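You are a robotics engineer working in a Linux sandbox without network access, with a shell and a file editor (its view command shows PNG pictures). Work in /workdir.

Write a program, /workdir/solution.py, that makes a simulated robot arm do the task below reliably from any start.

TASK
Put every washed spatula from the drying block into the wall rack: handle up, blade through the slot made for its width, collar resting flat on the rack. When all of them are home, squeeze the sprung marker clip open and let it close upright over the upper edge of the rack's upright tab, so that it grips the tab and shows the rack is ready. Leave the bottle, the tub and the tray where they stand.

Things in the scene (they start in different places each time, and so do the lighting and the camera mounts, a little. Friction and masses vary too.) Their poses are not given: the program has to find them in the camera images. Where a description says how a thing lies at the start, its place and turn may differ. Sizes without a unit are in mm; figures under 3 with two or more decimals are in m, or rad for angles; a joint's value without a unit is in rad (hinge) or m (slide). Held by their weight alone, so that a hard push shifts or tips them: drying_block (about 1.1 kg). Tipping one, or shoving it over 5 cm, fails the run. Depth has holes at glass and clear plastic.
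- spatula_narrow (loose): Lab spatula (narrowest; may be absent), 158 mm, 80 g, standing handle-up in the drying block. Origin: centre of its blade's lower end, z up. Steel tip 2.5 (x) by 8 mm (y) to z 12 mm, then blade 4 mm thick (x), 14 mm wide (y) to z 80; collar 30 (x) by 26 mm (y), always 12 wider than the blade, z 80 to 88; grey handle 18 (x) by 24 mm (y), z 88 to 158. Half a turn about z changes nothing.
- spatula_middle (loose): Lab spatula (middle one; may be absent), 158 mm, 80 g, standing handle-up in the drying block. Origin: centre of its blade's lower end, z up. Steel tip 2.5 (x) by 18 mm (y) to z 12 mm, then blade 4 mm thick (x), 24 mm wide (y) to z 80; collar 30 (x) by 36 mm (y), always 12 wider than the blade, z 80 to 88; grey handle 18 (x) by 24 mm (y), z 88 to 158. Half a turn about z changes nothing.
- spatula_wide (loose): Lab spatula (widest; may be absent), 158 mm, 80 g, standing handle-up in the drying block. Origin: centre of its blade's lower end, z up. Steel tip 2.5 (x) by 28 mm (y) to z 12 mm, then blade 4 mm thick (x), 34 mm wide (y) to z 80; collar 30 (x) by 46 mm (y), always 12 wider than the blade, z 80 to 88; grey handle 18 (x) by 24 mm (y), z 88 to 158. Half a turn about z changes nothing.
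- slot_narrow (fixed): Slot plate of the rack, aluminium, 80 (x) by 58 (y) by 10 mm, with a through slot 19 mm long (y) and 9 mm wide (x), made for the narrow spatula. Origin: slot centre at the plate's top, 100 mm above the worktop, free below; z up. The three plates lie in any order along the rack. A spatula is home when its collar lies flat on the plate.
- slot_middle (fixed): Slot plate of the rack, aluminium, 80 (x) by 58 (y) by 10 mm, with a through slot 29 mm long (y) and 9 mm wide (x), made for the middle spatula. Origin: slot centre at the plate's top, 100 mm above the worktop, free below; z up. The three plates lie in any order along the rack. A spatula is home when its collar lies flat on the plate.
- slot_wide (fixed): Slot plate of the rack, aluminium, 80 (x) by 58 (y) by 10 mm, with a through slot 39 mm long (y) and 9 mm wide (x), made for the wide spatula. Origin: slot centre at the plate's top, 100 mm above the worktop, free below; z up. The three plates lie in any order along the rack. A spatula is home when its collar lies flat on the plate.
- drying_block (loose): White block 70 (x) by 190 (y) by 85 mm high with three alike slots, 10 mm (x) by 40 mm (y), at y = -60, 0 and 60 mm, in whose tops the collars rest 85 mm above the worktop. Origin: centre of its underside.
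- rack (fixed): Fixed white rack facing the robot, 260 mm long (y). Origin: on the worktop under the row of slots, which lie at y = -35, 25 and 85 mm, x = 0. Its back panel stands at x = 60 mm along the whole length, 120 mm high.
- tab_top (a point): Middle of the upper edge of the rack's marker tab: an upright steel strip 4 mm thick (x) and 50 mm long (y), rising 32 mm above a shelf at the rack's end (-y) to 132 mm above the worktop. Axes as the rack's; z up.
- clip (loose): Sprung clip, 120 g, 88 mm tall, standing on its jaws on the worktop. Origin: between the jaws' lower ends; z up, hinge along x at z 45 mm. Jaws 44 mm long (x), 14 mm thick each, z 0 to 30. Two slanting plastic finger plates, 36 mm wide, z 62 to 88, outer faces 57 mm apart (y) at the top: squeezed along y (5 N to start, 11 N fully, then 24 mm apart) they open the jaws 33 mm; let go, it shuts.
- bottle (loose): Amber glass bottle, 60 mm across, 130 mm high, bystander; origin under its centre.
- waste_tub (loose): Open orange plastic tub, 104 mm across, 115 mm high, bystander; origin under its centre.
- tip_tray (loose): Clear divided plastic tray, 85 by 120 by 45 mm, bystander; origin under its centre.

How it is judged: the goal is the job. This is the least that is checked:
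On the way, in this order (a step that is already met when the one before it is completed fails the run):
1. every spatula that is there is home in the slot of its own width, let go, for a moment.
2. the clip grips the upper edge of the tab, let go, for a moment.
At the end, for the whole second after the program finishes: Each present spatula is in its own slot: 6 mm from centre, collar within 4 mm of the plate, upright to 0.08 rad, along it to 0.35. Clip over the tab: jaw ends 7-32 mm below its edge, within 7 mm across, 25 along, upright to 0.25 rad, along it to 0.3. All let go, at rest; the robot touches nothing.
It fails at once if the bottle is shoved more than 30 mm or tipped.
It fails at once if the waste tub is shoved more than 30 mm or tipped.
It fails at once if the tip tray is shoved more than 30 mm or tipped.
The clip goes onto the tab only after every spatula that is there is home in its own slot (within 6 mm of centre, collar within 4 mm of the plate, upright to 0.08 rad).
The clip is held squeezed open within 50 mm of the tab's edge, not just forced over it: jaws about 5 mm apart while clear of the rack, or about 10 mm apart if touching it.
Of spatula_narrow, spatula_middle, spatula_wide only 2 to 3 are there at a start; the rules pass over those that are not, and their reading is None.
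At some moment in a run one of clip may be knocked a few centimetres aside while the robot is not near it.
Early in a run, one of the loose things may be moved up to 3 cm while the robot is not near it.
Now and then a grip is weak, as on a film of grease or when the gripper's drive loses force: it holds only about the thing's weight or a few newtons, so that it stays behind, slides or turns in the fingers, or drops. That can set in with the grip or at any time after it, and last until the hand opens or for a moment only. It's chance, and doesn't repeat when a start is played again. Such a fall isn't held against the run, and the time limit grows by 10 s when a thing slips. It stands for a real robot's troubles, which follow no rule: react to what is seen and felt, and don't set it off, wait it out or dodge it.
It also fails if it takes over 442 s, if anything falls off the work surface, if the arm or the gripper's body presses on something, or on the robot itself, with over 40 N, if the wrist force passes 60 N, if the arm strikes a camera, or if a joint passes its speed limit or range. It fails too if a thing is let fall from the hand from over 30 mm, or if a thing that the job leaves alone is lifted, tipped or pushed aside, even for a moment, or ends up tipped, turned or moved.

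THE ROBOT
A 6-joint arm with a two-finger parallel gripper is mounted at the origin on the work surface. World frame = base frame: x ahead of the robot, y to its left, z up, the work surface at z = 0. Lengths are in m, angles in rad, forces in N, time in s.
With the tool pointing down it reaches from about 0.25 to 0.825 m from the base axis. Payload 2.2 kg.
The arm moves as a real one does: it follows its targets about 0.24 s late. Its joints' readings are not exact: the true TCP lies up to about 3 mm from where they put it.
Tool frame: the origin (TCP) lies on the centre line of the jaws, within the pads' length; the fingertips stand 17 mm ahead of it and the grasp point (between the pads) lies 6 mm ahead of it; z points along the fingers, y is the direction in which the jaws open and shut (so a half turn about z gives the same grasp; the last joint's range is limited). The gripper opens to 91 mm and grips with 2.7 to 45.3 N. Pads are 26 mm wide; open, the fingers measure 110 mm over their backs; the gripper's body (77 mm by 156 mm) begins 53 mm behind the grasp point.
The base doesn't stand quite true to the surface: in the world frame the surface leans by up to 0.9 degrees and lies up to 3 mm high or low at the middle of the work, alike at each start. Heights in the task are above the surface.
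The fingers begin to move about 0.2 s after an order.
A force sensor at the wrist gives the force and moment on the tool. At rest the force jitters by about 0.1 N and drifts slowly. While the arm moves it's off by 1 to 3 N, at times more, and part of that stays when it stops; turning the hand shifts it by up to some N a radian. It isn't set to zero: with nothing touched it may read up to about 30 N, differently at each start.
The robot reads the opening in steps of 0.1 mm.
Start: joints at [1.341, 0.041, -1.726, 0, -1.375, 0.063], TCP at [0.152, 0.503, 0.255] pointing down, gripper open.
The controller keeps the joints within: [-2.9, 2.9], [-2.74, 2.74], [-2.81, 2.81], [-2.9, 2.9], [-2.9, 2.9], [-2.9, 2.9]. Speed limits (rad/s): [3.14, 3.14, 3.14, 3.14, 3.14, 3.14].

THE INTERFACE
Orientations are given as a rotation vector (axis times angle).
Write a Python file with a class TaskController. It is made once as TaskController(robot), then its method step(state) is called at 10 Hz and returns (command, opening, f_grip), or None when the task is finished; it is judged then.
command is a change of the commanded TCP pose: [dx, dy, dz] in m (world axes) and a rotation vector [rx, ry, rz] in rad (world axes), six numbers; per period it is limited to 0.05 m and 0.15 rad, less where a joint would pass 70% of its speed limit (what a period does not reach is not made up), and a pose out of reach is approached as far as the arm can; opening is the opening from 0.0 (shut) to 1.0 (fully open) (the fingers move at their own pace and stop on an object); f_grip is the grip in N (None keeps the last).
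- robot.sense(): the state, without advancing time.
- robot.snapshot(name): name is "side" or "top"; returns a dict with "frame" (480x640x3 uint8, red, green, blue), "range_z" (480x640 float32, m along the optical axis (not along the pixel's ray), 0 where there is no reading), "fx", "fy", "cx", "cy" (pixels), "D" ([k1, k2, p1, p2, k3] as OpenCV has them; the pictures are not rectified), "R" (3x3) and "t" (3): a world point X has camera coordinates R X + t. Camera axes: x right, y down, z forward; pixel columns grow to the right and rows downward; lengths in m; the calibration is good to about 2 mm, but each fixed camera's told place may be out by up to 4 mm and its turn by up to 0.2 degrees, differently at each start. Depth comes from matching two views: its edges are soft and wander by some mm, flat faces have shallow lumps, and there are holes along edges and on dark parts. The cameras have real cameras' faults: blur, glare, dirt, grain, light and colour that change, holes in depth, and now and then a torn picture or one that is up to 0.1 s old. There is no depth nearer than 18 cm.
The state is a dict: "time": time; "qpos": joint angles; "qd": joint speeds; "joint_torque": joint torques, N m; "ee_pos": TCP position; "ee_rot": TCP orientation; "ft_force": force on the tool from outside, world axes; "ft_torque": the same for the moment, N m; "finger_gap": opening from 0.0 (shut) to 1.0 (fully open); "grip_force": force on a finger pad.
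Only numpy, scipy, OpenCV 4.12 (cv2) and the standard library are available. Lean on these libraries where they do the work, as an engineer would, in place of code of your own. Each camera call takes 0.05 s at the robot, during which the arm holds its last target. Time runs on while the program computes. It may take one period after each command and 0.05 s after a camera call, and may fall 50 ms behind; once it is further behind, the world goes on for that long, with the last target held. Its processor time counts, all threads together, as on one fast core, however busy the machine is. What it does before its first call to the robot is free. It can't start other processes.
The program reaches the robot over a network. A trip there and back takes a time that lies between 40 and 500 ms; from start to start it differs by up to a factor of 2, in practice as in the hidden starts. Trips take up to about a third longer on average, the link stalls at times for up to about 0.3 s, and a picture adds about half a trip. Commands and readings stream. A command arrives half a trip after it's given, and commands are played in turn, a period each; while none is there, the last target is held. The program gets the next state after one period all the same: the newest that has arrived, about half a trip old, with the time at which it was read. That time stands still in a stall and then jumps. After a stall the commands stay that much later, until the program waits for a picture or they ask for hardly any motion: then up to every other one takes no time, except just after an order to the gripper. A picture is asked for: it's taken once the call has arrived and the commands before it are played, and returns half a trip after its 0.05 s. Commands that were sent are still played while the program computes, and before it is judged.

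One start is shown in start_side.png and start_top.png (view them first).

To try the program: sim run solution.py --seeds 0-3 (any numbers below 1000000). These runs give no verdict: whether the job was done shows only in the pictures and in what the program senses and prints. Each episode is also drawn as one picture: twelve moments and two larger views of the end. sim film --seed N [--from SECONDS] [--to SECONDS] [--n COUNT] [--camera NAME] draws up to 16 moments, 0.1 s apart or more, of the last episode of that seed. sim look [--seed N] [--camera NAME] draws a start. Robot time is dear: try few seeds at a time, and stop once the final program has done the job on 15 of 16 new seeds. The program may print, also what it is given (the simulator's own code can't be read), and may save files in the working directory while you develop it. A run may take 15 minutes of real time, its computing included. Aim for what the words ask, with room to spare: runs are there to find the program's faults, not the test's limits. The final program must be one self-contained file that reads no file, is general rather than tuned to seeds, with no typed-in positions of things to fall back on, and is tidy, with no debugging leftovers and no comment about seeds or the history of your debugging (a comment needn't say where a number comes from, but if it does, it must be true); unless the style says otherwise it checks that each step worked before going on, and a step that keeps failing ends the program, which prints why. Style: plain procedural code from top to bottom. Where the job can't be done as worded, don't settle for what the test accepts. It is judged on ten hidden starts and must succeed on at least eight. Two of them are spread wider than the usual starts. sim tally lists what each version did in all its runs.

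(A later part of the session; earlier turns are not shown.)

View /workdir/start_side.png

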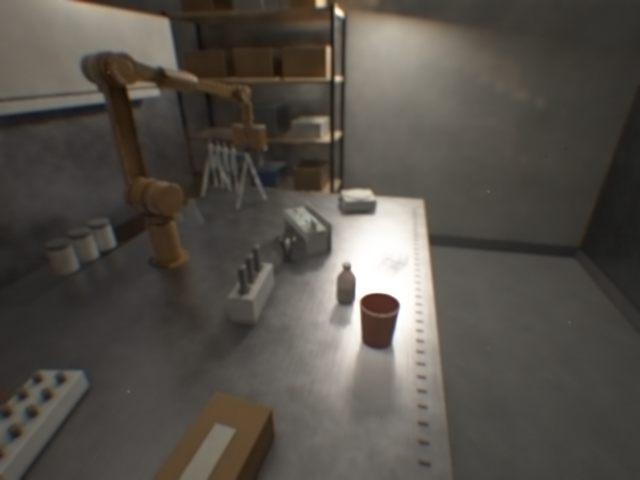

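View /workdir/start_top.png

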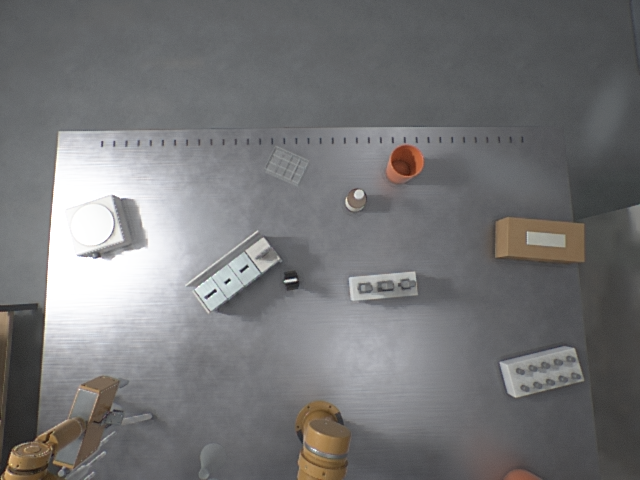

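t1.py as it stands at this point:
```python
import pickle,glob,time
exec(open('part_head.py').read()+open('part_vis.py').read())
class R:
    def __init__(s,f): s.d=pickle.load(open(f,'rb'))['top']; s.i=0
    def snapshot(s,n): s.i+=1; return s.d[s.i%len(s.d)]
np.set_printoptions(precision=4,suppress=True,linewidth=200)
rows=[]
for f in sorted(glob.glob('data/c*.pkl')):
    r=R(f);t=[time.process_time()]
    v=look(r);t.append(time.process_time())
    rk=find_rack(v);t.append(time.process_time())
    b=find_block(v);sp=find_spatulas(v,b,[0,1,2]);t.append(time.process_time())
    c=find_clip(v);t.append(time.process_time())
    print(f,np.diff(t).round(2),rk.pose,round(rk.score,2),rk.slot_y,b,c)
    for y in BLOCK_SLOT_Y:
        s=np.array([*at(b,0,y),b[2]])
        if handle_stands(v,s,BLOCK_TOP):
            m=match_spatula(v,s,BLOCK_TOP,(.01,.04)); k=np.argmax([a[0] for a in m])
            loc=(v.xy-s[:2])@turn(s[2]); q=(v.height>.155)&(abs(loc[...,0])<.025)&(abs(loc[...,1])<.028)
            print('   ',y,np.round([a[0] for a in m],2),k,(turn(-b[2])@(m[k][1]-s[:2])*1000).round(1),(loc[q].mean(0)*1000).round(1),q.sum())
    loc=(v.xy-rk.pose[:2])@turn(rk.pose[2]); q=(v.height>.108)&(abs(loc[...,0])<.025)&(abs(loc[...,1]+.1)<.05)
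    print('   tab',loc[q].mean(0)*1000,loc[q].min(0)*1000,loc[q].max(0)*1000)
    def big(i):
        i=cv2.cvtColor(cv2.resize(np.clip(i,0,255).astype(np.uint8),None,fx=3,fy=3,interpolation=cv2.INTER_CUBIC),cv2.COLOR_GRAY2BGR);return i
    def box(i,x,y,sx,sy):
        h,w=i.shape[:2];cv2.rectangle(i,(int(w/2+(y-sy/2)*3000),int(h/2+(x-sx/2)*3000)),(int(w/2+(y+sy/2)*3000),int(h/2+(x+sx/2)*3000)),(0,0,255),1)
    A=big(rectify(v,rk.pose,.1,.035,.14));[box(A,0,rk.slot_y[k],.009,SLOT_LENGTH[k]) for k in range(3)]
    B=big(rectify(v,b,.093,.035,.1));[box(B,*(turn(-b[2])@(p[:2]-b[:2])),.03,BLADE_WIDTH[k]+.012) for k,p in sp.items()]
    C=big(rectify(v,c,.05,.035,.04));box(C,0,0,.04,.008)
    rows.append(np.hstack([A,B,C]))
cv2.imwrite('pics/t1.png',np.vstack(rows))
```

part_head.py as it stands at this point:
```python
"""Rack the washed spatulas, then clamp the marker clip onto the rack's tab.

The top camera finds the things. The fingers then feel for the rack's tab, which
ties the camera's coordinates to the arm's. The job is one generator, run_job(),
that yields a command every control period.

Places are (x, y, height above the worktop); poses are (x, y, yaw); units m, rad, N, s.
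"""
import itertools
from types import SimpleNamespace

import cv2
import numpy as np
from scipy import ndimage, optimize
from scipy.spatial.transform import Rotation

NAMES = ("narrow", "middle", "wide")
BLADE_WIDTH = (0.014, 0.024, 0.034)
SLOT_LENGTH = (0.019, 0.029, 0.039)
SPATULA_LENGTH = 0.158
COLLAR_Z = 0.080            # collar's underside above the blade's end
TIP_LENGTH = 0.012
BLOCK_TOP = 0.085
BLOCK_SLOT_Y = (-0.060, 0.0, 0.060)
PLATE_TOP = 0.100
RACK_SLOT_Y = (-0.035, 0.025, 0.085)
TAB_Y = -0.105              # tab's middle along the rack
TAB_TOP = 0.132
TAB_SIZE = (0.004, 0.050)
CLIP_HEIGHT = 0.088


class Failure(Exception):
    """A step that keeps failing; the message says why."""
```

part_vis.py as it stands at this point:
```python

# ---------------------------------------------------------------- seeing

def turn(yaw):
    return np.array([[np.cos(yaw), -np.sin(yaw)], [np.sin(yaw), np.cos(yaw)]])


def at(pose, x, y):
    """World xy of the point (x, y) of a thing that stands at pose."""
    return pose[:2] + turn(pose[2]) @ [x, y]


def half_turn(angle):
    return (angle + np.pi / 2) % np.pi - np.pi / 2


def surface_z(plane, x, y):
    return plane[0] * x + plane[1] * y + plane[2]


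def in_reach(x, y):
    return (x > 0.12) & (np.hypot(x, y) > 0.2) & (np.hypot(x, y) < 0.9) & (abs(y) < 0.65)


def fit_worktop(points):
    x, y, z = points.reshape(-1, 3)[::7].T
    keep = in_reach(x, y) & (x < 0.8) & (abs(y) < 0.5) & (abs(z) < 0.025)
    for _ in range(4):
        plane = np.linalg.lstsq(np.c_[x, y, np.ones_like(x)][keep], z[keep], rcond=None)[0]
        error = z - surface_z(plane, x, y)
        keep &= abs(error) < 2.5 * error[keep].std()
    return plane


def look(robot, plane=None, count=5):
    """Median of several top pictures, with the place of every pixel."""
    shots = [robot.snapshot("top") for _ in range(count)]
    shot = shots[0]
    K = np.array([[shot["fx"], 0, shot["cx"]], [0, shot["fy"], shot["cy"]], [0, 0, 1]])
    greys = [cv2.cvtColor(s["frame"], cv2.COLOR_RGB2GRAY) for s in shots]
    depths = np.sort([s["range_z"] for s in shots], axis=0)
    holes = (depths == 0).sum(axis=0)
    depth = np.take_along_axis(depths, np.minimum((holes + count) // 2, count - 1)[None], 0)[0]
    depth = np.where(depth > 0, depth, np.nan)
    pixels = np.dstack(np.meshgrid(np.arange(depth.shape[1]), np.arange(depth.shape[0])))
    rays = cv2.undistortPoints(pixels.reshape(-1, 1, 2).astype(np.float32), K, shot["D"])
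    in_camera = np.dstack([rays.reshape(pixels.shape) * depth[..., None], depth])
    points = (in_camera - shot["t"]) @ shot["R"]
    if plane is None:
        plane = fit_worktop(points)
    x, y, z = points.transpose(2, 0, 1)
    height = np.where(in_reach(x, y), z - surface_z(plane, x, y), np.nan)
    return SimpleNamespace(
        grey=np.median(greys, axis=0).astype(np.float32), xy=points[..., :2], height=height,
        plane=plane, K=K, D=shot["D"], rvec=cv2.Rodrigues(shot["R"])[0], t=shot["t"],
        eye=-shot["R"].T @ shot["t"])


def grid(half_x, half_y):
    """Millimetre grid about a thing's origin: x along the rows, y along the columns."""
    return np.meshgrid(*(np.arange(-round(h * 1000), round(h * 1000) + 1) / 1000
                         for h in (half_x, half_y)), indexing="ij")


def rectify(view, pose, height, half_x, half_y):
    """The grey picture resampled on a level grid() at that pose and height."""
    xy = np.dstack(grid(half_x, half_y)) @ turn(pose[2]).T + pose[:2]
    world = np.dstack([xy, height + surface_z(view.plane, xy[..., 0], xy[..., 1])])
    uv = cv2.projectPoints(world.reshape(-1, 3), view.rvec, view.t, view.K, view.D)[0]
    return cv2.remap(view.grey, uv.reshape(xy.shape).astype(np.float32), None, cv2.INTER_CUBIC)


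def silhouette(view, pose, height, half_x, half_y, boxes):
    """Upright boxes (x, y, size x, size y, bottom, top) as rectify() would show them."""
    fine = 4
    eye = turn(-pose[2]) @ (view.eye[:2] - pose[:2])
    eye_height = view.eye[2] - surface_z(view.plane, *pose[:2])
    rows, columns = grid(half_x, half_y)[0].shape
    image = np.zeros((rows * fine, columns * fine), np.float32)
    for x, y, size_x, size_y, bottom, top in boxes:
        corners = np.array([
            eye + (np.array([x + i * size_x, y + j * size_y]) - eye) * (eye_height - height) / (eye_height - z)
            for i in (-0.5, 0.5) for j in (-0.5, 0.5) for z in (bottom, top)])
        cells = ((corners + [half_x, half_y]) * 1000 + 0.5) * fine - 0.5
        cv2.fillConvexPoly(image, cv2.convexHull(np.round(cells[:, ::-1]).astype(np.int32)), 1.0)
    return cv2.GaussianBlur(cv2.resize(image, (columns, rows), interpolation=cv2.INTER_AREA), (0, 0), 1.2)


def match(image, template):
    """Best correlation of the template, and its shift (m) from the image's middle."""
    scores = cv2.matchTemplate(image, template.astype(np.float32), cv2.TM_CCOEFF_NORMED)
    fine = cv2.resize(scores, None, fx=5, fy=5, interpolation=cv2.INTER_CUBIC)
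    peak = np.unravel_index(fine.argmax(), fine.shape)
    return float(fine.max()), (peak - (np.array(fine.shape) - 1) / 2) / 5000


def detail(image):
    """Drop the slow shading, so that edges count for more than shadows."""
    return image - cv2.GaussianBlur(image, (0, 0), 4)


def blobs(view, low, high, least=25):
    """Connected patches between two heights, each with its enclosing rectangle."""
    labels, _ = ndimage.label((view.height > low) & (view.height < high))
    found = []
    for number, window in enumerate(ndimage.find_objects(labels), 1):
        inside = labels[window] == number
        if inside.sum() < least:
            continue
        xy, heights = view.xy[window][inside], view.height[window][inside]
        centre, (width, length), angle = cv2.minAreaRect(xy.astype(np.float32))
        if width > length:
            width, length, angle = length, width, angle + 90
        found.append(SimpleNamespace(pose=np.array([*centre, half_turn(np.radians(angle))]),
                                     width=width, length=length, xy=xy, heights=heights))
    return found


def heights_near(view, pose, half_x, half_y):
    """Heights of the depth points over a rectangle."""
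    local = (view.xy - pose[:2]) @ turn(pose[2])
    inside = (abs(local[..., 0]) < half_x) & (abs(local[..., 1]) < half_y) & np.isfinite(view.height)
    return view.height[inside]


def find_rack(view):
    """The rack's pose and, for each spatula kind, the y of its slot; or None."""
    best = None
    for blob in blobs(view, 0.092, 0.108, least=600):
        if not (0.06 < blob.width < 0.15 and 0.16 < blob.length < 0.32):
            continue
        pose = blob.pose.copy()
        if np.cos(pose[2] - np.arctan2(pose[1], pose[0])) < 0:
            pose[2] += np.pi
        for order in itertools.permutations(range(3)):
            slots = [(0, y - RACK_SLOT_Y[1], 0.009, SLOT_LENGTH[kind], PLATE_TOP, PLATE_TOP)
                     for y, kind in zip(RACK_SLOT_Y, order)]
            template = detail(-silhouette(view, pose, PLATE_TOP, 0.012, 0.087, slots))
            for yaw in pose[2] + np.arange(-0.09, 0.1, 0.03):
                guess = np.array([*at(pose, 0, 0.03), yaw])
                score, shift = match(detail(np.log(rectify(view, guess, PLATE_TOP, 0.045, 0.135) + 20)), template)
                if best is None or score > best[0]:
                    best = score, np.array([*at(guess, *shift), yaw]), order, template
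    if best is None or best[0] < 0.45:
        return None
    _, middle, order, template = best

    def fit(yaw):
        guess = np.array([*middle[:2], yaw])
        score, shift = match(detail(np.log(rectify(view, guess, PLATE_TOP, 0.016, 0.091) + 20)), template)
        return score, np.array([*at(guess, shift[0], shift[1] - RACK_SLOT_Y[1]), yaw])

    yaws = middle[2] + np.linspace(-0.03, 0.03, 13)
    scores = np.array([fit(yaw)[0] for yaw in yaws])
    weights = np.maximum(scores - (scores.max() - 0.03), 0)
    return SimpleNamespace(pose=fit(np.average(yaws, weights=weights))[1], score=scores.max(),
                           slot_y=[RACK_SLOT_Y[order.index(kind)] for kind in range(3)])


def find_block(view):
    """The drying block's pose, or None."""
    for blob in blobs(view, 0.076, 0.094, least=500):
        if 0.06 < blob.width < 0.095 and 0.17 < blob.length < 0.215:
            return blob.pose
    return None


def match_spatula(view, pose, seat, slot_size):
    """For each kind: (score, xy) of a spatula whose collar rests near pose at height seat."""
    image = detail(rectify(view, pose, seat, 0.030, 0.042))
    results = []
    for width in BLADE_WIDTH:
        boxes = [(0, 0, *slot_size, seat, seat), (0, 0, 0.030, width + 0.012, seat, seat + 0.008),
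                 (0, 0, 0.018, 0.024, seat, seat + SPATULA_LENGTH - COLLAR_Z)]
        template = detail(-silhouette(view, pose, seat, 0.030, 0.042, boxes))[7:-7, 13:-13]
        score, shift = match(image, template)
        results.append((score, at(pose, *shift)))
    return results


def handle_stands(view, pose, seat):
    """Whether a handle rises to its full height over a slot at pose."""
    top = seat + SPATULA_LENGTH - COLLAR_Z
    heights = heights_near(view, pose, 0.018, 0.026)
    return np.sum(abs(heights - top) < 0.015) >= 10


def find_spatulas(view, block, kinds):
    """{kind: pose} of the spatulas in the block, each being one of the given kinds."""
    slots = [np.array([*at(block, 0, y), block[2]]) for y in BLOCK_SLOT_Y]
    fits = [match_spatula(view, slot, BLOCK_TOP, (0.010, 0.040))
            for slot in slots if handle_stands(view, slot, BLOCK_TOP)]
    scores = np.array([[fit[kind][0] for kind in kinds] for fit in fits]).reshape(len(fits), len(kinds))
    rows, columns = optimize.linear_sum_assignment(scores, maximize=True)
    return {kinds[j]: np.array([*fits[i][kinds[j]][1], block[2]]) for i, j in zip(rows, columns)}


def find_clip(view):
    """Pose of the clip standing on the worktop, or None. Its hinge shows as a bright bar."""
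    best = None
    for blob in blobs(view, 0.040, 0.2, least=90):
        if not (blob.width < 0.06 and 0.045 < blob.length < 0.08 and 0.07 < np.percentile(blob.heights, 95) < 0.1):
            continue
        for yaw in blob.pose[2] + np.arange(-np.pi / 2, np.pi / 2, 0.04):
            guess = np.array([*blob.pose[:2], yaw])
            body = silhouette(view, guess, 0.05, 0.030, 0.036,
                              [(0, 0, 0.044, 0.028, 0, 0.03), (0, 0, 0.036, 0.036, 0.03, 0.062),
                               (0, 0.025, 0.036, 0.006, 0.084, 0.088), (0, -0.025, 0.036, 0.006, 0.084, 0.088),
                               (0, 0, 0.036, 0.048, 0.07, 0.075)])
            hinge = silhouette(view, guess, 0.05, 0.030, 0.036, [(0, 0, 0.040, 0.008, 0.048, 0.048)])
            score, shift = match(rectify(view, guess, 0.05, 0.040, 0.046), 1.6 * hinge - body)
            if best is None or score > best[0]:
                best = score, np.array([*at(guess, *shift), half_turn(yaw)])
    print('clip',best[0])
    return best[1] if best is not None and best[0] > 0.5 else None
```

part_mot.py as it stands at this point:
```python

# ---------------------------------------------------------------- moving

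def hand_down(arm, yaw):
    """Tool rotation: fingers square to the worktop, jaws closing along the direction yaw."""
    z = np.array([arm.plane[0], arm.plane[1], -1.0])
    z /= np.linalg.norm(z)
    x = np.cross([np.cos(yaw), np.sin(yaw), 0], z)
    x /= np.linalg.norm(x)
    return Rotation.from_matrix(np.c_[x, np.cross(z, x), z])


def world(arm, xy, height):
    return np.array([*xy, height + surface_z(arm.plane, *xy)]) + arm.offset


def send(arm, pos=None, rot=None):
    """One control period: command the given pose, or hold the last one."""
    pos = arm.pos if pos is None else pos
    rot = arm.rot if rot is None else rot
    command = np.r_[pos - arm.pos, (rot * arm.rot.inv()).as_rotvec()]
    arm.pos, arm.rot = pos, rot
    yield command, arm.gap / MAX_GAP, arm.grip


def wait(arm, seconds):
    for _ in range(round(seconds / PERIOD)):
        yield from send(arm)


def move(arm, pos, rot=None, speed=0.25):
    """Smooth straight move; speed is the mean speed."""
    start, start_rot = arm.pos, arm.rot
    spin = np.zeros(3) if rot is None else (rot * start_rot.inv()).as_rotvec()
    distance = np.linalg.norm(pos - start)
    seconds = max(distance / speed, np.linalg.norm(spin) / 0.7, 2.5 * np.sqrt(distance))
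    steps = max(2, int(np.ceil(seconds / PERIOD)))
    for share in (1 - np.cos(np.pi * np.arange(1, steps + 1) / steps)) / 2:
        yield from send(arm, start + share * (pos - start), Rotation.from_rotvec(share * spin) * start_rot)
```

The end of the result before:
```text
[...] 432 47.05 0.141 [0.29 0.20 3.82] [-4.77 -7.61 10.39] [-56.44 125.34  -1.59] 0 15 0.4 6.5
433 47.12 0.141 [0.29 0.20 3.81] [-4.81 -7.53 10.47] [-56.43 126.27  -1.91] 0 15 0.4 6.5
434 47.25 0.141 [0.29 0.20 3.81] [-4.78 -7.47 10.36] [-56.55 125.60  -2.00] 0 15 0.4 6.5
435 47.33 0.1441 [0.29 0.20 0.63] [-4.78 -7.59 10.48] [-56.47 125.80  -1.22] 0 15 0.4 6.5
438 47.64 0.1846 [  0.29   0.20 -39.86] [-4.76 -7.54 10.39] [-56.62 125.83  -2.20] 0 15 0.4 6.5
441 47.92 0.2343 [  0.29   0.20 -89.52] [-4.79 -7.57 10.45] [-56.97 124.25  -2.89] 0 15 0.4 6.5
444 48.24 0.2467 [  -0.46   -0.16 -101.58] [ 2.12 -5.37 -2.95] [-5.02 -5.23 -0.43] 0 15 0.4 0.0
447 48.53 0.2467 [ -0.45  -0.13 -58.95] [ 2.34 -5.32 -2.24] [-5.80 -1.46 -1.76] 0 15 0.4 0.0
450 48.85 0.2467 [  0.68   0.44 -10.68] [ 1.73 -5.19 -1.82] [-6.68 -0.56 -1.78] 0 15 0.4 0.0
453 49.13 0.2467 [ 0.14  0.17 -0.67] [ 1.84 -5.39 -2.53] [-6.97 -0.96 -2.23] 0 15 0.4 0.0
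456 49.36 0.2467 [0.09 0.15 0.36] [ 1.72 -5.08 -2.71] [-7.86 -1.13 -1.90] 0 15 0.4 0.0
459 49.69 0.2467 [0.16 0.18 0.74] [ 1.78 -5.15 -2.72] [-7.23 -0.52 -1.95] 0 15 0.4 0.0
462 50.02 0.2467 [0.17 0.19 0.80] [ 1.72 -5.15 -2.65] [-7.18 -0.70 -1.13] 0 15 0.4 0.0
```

```bash
cd /workdir; python3 - <<'E'
s=open('part_head.py').read()
s=s.replace('''CLIP_HEIGHT = 0.088
''','''CLIP_SQUEEZED = 0.024       # finger plates, fully squeezed

PERIOD = 0.1
MAX_GAP = 0.091
FINGERTIP = 0.017           # fingertips ahead of the TCP
TRAVEL_HEIGHT = 0.27        # TCP, hand empty
HANDLE_HOLD = 0.128         # TCP above the blade's end
CLIP_HOLD = 0.088           # TCP above the clip's jaw ends
CONTACT_FORCE = 3.0
''')
open('part_head.py','w').write(s)
s=open('part_vis.py').read()
s=s.replace("    print('clip',best[0])\n","")
a=s.index('def find_spatulas');b=s.index('def find_clip')
s=s[:a]+'''def find_spatulas(view, block, kinds, evidence):
    """{kind: pose} of the spatulas in the block, each being one of the given kinds.

    evidence[slot, kind] sums the match scores over all looks.
    """
    fits = {}
    for slot, y in enumerate(BLOCK_SLOT_Y):
        pose = np.array([*at(block, 0, y), block[2]])
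        if handle_stands(view, pose, BLOCK_TOP):
            fits[slot] = match_spatula(view, pose, BLOCK_TOP, (0.010, 0.040))
            evidence[slot] += [score for score, _ in fits[slot]]
    slots = list(fits)
    rows, columns = optimize.linear_sum_assignment(evidence[slots][:, kinds], maximize=True)
    return {kinds[j]: np.array([*fits[slots[i]][kinds[j]][1], block[2]]) for i, j in zip(rows, columns)}


'''+s[b:]
s=s.replace('''def find_block(view):
    """The drying block's pose, or None."""
''','''def find_block(view, last_yaw=0.0):
    """The drying block's pose, with the same end forward as at last_yaw; or None."""
''').replace("            return blob.pose\n","            return np.array([*blob.pose[:2], last_yaw + half_turn(blob.pose[2] - last_yaw)])\n")
open('part_vis.py','w').write(s)
E
cat > part_mot.py <<'E'

# ---------------------------------------------------------------- moving

def world(arm, xy, height):
    """The arm's coordinates of a place that the camera gave."""
    return np.array([*xy, height + surface_z(arm.plane, *xy)]) + arm.offset


def upward(arm):
    normal = np.array([-arm.plane[0], -arm.plane[1], 1.0])
    return normal / np.linalg.norm(normal)


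def level(arm, yaw):
    """Unit vector along the worktop."""
    x = np.cross([-np.sin(yaw), np.cos(yaw), 0], upward(arm))
    return x / np.linalg.norm(x)


def hand_down(arm, xy, yaw):
    """Tool rotation at xy, pointing down, with the jaws closing along the direction yaw.

    Of the two such rotations, this is the one that keeps the last joint nearer mid-range.
    """
    middle = np.arctan2(xy[1], xy[0]) - np.pi / 2
    y, z = level(arm, middle + half_turn(yaw - middle)), -upward(arm)
    return Rotation.from_matrix(np.c_[np.cross(y, z), y, z])


def gap(arm):
    return arm.state["finger_gap"] * MAX_GAP


def send(arm, pos=None, rot=None):
    """One control period: command the given pose, or hold the last one."""
    pos = arm.pos if pos is None else pos
    rot = arm.rot if rot is None else rot
    command = np.r_[pos - arm.pos, (rot * arm.rot.inv()).as_rotvec()]
    arm.pos, arm.rot = pos, rot
    yield command, arm.opening / MAX_GAP, arm.grip


def wait(arm, seconds):
    for _ in range(round(seconds / PERIOD)):
        yield from send(arm)


def settle(arm, least=1.0):
    """Wait out the link's delay, then until arm and fingers read still. Returns the mean force."""
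    start, recent = arm.state["time"], []
    for _ in range(60):
        yield from send(arm)
        if not recent or arm.state["time"] > recent[-1]["time"]:
            recent = recent[-3:] + [arm.state]
        readings = np.array([[*s["ee_pos"], s["finger_gap"] * MAX_GAP] for s in recent])
        if arm.state["time"] - start >= least and len(recent) == 4 and np.ptp(readings, axis=0).max() < 0.0003:
            break
    return np.mean([s["ft_force"] for s in recent], axis=0)


def fingers(arm, opening, grip=None):
    """Order the fingers and wait until they have stopped. Returns the mean force."""
    arm.opening, arm.grip = opening, grip or arm.grip
    return (yield from settle(arm, 1.5))


def move(arm, pos, rot=None, speed=0.2):
    """Smooth straight move at the given mean speed, kept away from the base."""
    start, start_rot = arm.pos, arm.rot
    spin = np.zeros(3) if rot is None else (rot * start_rot.inv()).as_rotvec()
    distance = np.linalg.norm(pos - start)
    seconds = max(distance / speed, np.linalg.norm(spin) / 0.6, 3 * np.sqrt(distance))
    steps = max(3, int(np.ceil(seconds / PERIOD)))
    nearest = min(0.3, np.hypot(*start[:2]), np.hypot(*pos[:2]))
    for share in (1 - np.cos(np.pi * np.arange(1, steps + 1) / steps)) / 2:
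        point = start + share * (pos - start)
        point[:2] *= max(1, nearest / np.hypot(*point[:2]))
        yield from send(arm, point, Rotation.from_rotvec(share * spin) * start_rot)


def height_now(arm):
    """Commanded height of the TCP above the worktop."""
    return arm.pos[2] - world(arm, arm.pos[:2], 0)[2]


def rise(arm, height, speed=0.12):
    """Go straight up, if the TCP is below that height."""
    if height_now(arm) < height - 0.001:
        yield from move(arm, arm.pos + upward(arm) * (height - height_now(arm)), speed=speed)


def arrive(arm, pos, rot=None, speed=0.2):
    """Move, settle and take out what the arm's reading still lacks. Returns the mean force."""
    yield from move(arm, pos, rot, speed)
    force = yield from settle(arm)
    error = pos - arm.state["ee_pos"]
    if np.hypot(*error[:2]) > 0.0007 or abs(error[2]) > 0.002:
        yield from move(arm, arm.pos + error)
        force = yield from settle(arm)
    return force


def lower(arm, stages, free_force):
    """Go down through stages of (distance, speed) until something pushes back.

    Returns the TCP's place at the contact, with the load taken off, or None if nothing was met.
    """
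    up = upward(arm)
    start, depth = arm.pos, 0.0
    depths = []
    for distance, speed in stages:
        if distance > 0:
            depths += list(depth + np.linspace(0, distance, int(np.ceil(distance / speed / PERIOD)) + 1)[1:])
            depth += distance
    for target in depths + [depth] * 12:
        yield from send(arm, start - up * target)
        push = arm.state["ft_force"] - free_force
        if push @ up > CONTACT_FORCE or np.linalg.norm(push) > 4 * CONTACT_FORCE:
            touch = arm.state["ee_pos"]
            yield from send(arm, arm.pos + up * ((touch - arm.pos) @ up))
            yield from settle(arm)
            return touch
    return None

E
cat > part_job.py <<'E'

# ---------------------------------------------------------------- the job

def look_from_beside(arm, xy, clearance):
    """Bring the empty hand close to xy but out of the camera's way, and look."""
    side = np.sign(xy[1] - arm.eye[1]) or 1.0
    radius = np.clip(np.hypot(*xy), 0.35, 0.65)
    bearing = np.arctan2(xy[1], xy[0]) + side * clearance / radius
    spot = radius * np.array([np.cos(bearing), np.sin(bearing)])
    yield from rise(arm, TRAVEL_HEIGHT)
    yield from move(arm, world(arm, spot, TRAVEL_HEIGHT), hand_down(arm, spot, bearing))
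    yield from wait(arm, 0.4)
    return look(arm.robot, arm.plane, 3)


def pinch_tab(arm, tab, yaw, size):
    """Close lightly on the tab along yaw and correct arm.offset in that direction."""
    rot, axis = hand_down(arm, tab, yaw), level(arm, yaw)
    arm.opening = size + 0.034
    yield from rise(arm, TAB_TOP + FINGERTIP + 0.02)
    yield from move(arm, world(arm, tab, max(height_now(arm), TAB_TOP + FINGERTIP + 0.02)), rot)
    force = yield from arrive(arm, world(arm, tab, TAB_TOP + FINGERTIP + 0.010))
    if (yield from lower(arm, [(0.024, 0.012)], force)) is not None:
        raise Failure("the fingers met something on their way down beside the tab")
    for _ in range(3):
        free = yield from settle(arm, 0.3)
        push = (yield from fingers(arm, 0.0, 3.0)) - free
        slack = max(gap(arm) - size, 0) / 2
        found = gap(arm) > size - 0.0015
        centre = arm.state["ee_pos"] + axis * np.sign(push @ axis) * slack
        yield from fingers(arm, size + 0.034)
        if found and (slack < 0.0005 or abs(push @ axis) > 1.5):
            arm.offset = arm.offset + axis * ((centre - world(arm, tab, TAB_TOP)) @ axis)
            return
    raise Failure("the fingers did not find the tab where the camera saw it")


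def feel_rack(arm, rack):
    """Find by touch how the camera's coordinates are offset from the arm's."""
    tab = at(rack.pose, 0, TAB_Y)
    yield from pinch_tab(arm, tab, rack.pose[2], TAB_SIZE[0])
    yield from pinch_tab(arm, tab, rack.pose[2] + np.pi / 2, TAB_SIZE[1])
    yield from move(arm, world(arm, tab, TAB_TOP + FINGERTIP + 0.010))
    force = yield from fingers(arm, 0.0, 20.0)
    touch = yield from lower(arm, [(0.02, 0.004)], force)
    if touch is None:
        raise Failure("the fingertips did not meet the top of the tab")
    arm.offset = arm.offset + [0, 0, touch[2] - world(arm, tab, TAB_TOP + FINGERTIP)[2]]
    print("offset", arm.offset * 1000)


def holds(arm, size):
    return abs(gap(arm) - size) < 0.003


def take_spatula(arm, pose, seat):
    """Grip the handle of a standing spatula and draw it out. Returns whether it is held."""
    top = seat + SPATULA_LENGTH - COLLAR_Z
    hold = seat - COLLAR_Z + HANDLE_HOLD
    arm.opening = 0.050
    yield from move(arm, world(arm, pose[:2], TRAVEL_HEIGHT), hand_down(arm, pose[:2], pose[2]))
    above = top + FINGERTIP + 0.008
    force = yield from arrive(arm, world(arm, pose[:2], above))
    if (yield from lower(arm, [(0.022, 0.012), (above - hold - 0.022, 0.04)], force)) is not None:
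        return False
    push = (yield from fingers(arm, 0.0, 20.0)) - force
    print("grip", gap(arm), push)
    if not holds(arm, 0.018):
        return False
    yield from rise(arm, 0.23 + HANDLE_HOLD)
    yield from settle(arm, 0.6)
    return holds(arm, 0.018)


def seat_spatula(arm, pose, seat):
    """Lower the held spatula through the slot at pose. Returns whether its collar rests on the seat."""
    up = upward(arm)
    entry = seat + HANDLE_HOLD          # TCP height at which the tip enters
    hover = entry + 0.045
    yield from move(arm, world(arm, pose[:2], height_now(arm)), hand_down(arm, pose[:2], pose[2]))
    for dx, dy in SEARCH:
        spot = at(pose, dx / 1000, dy / 1000)
        force = yield from arrive(arm, world(arm, spot, hover))
        if not holds(arm, 0.018):
            return False
        stages = [(hover - entry - 0.005, 0.02), (TIP_LENGTH + 0.010, 0.006),
                  (COLLAR_Z - TIP_LENGTH - 0.011, 0.02), (0.014, 0.005)]
        touch = yield from lower(arm, stages, force)
        if touch is None:
            print('no touch')
            return True
        depth = (world(arm, spot, entry) - touch) @ up
        print("depth", dx, dy, depth, arm.state["ft_force"] - force, arm.state['time'])
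        if depth > TIP_LENGTH + 0.010:
            return True
        hover = entry + max(0.006, 0.018 - depth)
        yield from rise(arm, hover)
    return False

SEARCH = [(0, 0), (0, 4), (0, -4), (0, 8), (0, -8), (3, 0), (-3, 0)]


def let_go(arm, opening):
    """Open the fingers, check that they did, and draw back."""
    yield from fingers(arm, opening)
    if gap(arm) < opening - 0.005:
        raise Failure("the fingers do not open")
    yield from rise(arm, TRAVEL_HEIGHT)


def slot_pose(rack, kind):
    return np.array([*at(rack.pose, 0, rack.slot_y[kind]), rack.pose[2]])


def rack_spatulas(arm, rack, block, evidence, count):
    """Move the spatulas, widest first, until the camera shows all of them home."""
    for _ in range(count + 6):
        view = yield from look_from_beside(arm, block[:2], 0.17)
        home = [kind for kind in range(3) if handle_stands(view, slot_pose(rack, kind), PLATE_TOP)]
        seen = find_block(view, block[2])
        if seen is None:
            continue
        block = seen
        waiting = find_spatulas(view, block, [kind for kind in range(3) if kind not in home], evidence)
        print(arm.state['time'], 'home', home, 'waiting', list(waiting), evidence.round(2).tolist())
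        if not waiting:
            if len(home) >= count:
                return view
            continue
        kind = max(waiting)
        if (yield from take_spatula(arm, waiting[kind], BLOCK_TOP)):
            if not (yield from seat_spatula(arm, slot_pose(rack, kind), PLATE_TOP)):
                print("SLIP or no seat", gap(arm))
                if holds(arm, 0.018):
                    raise Failure("no seat")
        else:
            print("SLIP at take", gap(arm))
        yield from let_go(arm, 0.050)
    raise Failure("the spatulas are not all home after repeated tries")


def set_clip(arm, rack, view):
    """Squeeze the clip open and let it close over the tab."""
    tab = at(rack.pose, 0, TAB_Y)
    clip = find_clip(view)
    view = yield from look_from_beside(arm, clip[:2], 0.15)
    clip = find_clip(view)
    arm.opening = 0.082
    yield from move(arm, world(arm, clip[:2], TRAVEL_HEIGHT), hand_down(arm, clip[:2], clip[2] + np.pi / 2))
    force = yield from arrive(arm, world(arm, clip[:2], CLIP_HOLD + 0.027))
    if (yield from lower(arm, [(0.027, 0.012)], force)) is not None:
        raise Failure("clip touch")
    push = (yield from fingers(arm, 0.0, 30.0)) - force
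    print('clip', gap(arm), push, arm.state['time'])
    yield from rise(arm, 0.19 + CLIP_HOLD)
    yield from move(arm, world(arm, tab, 0.19 + CLIP_HOLD), hand_down(arm, tab, rack.pose[2]))
    force = yield from arrive(arm, world(arm, tab, TAB_TOP + CLIP_HOLD + 0.015))
    print('clip', gap(arm))
    touch = yield from lower(arm, [(0.015 + 0.024, 0.012)], force)
    print('touch', touch, gap(arm), arm.state['time'])
    yield from let_go(arm, 0.082)
    view = yield from look_from_beside(arm, np.array([0.5, -0.1]), 0.15)


def run_job(arm):
    arm.pos, arm.rot = arm.state["ee_pos"], Rotation.from_rotvec(arm.state["ee_rot"])
    for _ in range(3):
        view = look(arm.robot)
        rack, block = find_rack(view), find_block(view)
        if rack is not None and block is not None:
            break
    else:
        raise Failure("the camera does not show the rack and the drying block")
    arm.plane, arm.eye = view.plane, view.eye
    evidence = np.zeros((3, 3))
    count = len(find_spatulas(view, block, [0, 1, 2], evidence))
    yield from feel_rack(arm, rack)
    view = yield from rack_spatulas(arm, rack, block, evidence, max(count, 2))
    yield from set_clip(arm, rack, view)
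    print("Done: the spatulas are home and the clip is on the tab.")


class TaskController:
    def __init__(self, robot):
        self.arm = SimpleNamespace(robot=robot, offset=np.zeros(3), opening=MAX_GAP, grip=20.0)
        self.job = run_job(self.arm)

    def step(self, state):
        self.arm.state = state
        try:
            return next(self.job, None)
        except Failure as failure:
            print(f"Stopped: {failure}.")
            return None
E
cat > dev_tail.py <<'E'

import pickle,os,time,traceback
np.set_printoptions(precision=4,suppress=True,linewidth=200)
_T=TaskController
class _Rob:
    def __init__(s,r): s.r=r; s.shots=[]
    def snapshot(s,n):
        x=s.r.snapshot(n); s.shots.append((n,s.r.sense()['time'],x)); return x
    def sense(s): return s.r.sense()
class TaskController(_T):
    def __init__(s,robot):
        s.rob=_Rob(robot); super().__init__(s.rob); s.log=[]; s.name='/workdir/logs/%d.pkl'%(time.time_ns()//1000000%10**9); print(s.name)
    def dump(s): pickle.dump(dict(log=s.log,shots=s.rob.shots,offset=s.arm.offset),open(s.name,'wb'))
    def step(s,st):
        try: r=super().step(st)
        except Exception: print(traceback.format_exc()); r=None
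        s.log.append((st,s.arm.pos,s.arm.rot.as_rotvec(),s.arm.opening,s.arm.grip))
        if r is None: s.dump()
        return r
E
mkdir -p logs; cat > mk.sh <<'E'
cat part_head.py part_vis.py part_mot.py part_job.py > solution.py; cat solution.py dev_tail.py > dev.py
E
sh mk.sh; time sim run dev.py --seeds 0-1
```

```text
seed 0: stopped at 131.96 s: the arm or the gripper's body pressed on something with over 40 N (gripper body/arm wrist3 on spatula_wide_c1) (131.96 s, 0.69 s of it while the program computed)
  peaks (forces smoothed over 0.04 s; joint_speed as a share of its limit): {'wrist_N': 41.45, 'joint_speed': 0.49}
  printed:
    /workdir/logs/224873413.pkl
    offset [-5.2839 -3.1913  0.6266]
    39.1583 home [] waiting [1, 0, 2] [[0.83, 1.45, 0.96], [1.44, 0.95, 0.51], [0.51, 0.76, 1.49]]
    grip 0.01795486202365309 [-0.0582 -0.0503 -0.8167]
    depth 0 0 0.013078893619309044 [ 1.4152 -0.7038 20.8514] 70.5833
    depth 0 4 0.0012246365439035265 [-0.487 -0.486 12.286] 75.725
    depth 0 -4 0.08067893037199504 [-1.4097 -1.3433 15.5413] 89.0
    96.9417 home [2] waiting [1, 0] [[1.31, 2.24, 1.43], [2.18, 1.4, 0.79], [0.51, 0.76, 1.49]]
    grip 0.0004274967148488831 [ 0.0195 -0.0069  0.0541]
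    SLIP at take 0.0004274967148488831
    123.9 home [2] waiting [1, 0] [[1.81, 3.01, 1.9], [2.92, 1.85, 1.06], [0.51, 0.76, 1.49]]
seed 1: stopped at 57.37 s: the force at the wrist passed 60 N (57.37 s, 0.5 s of it while the program computed)
  peaks (forces smoothed over 0.04 s; joint_speed as a share of its limit): {'wrist_N': 60.04, 'joint_speed': 0.3}
  printed:
    /workdir/logs/224873405.pkl
    offset [ 1.2927 -6.1482 -0.6991]
    42.575 home [] waiting [0, 2, 1] [[1.34, 0.9, 0.46], [0.6, 0.82, 1.25], [0.92, 1.37, 0.73]]
seed 0 drawn, picture: /workdir/pics/film_13_0.png
seed 1 drawn, picture: /workdir/pics/film_13_1.png
2 run

real	1m15.237s
user	0m0.033s
sys	0m0.000s
```

View /workdir/pics/film_13_0.png

View /workdir/pics/film_13_1.png

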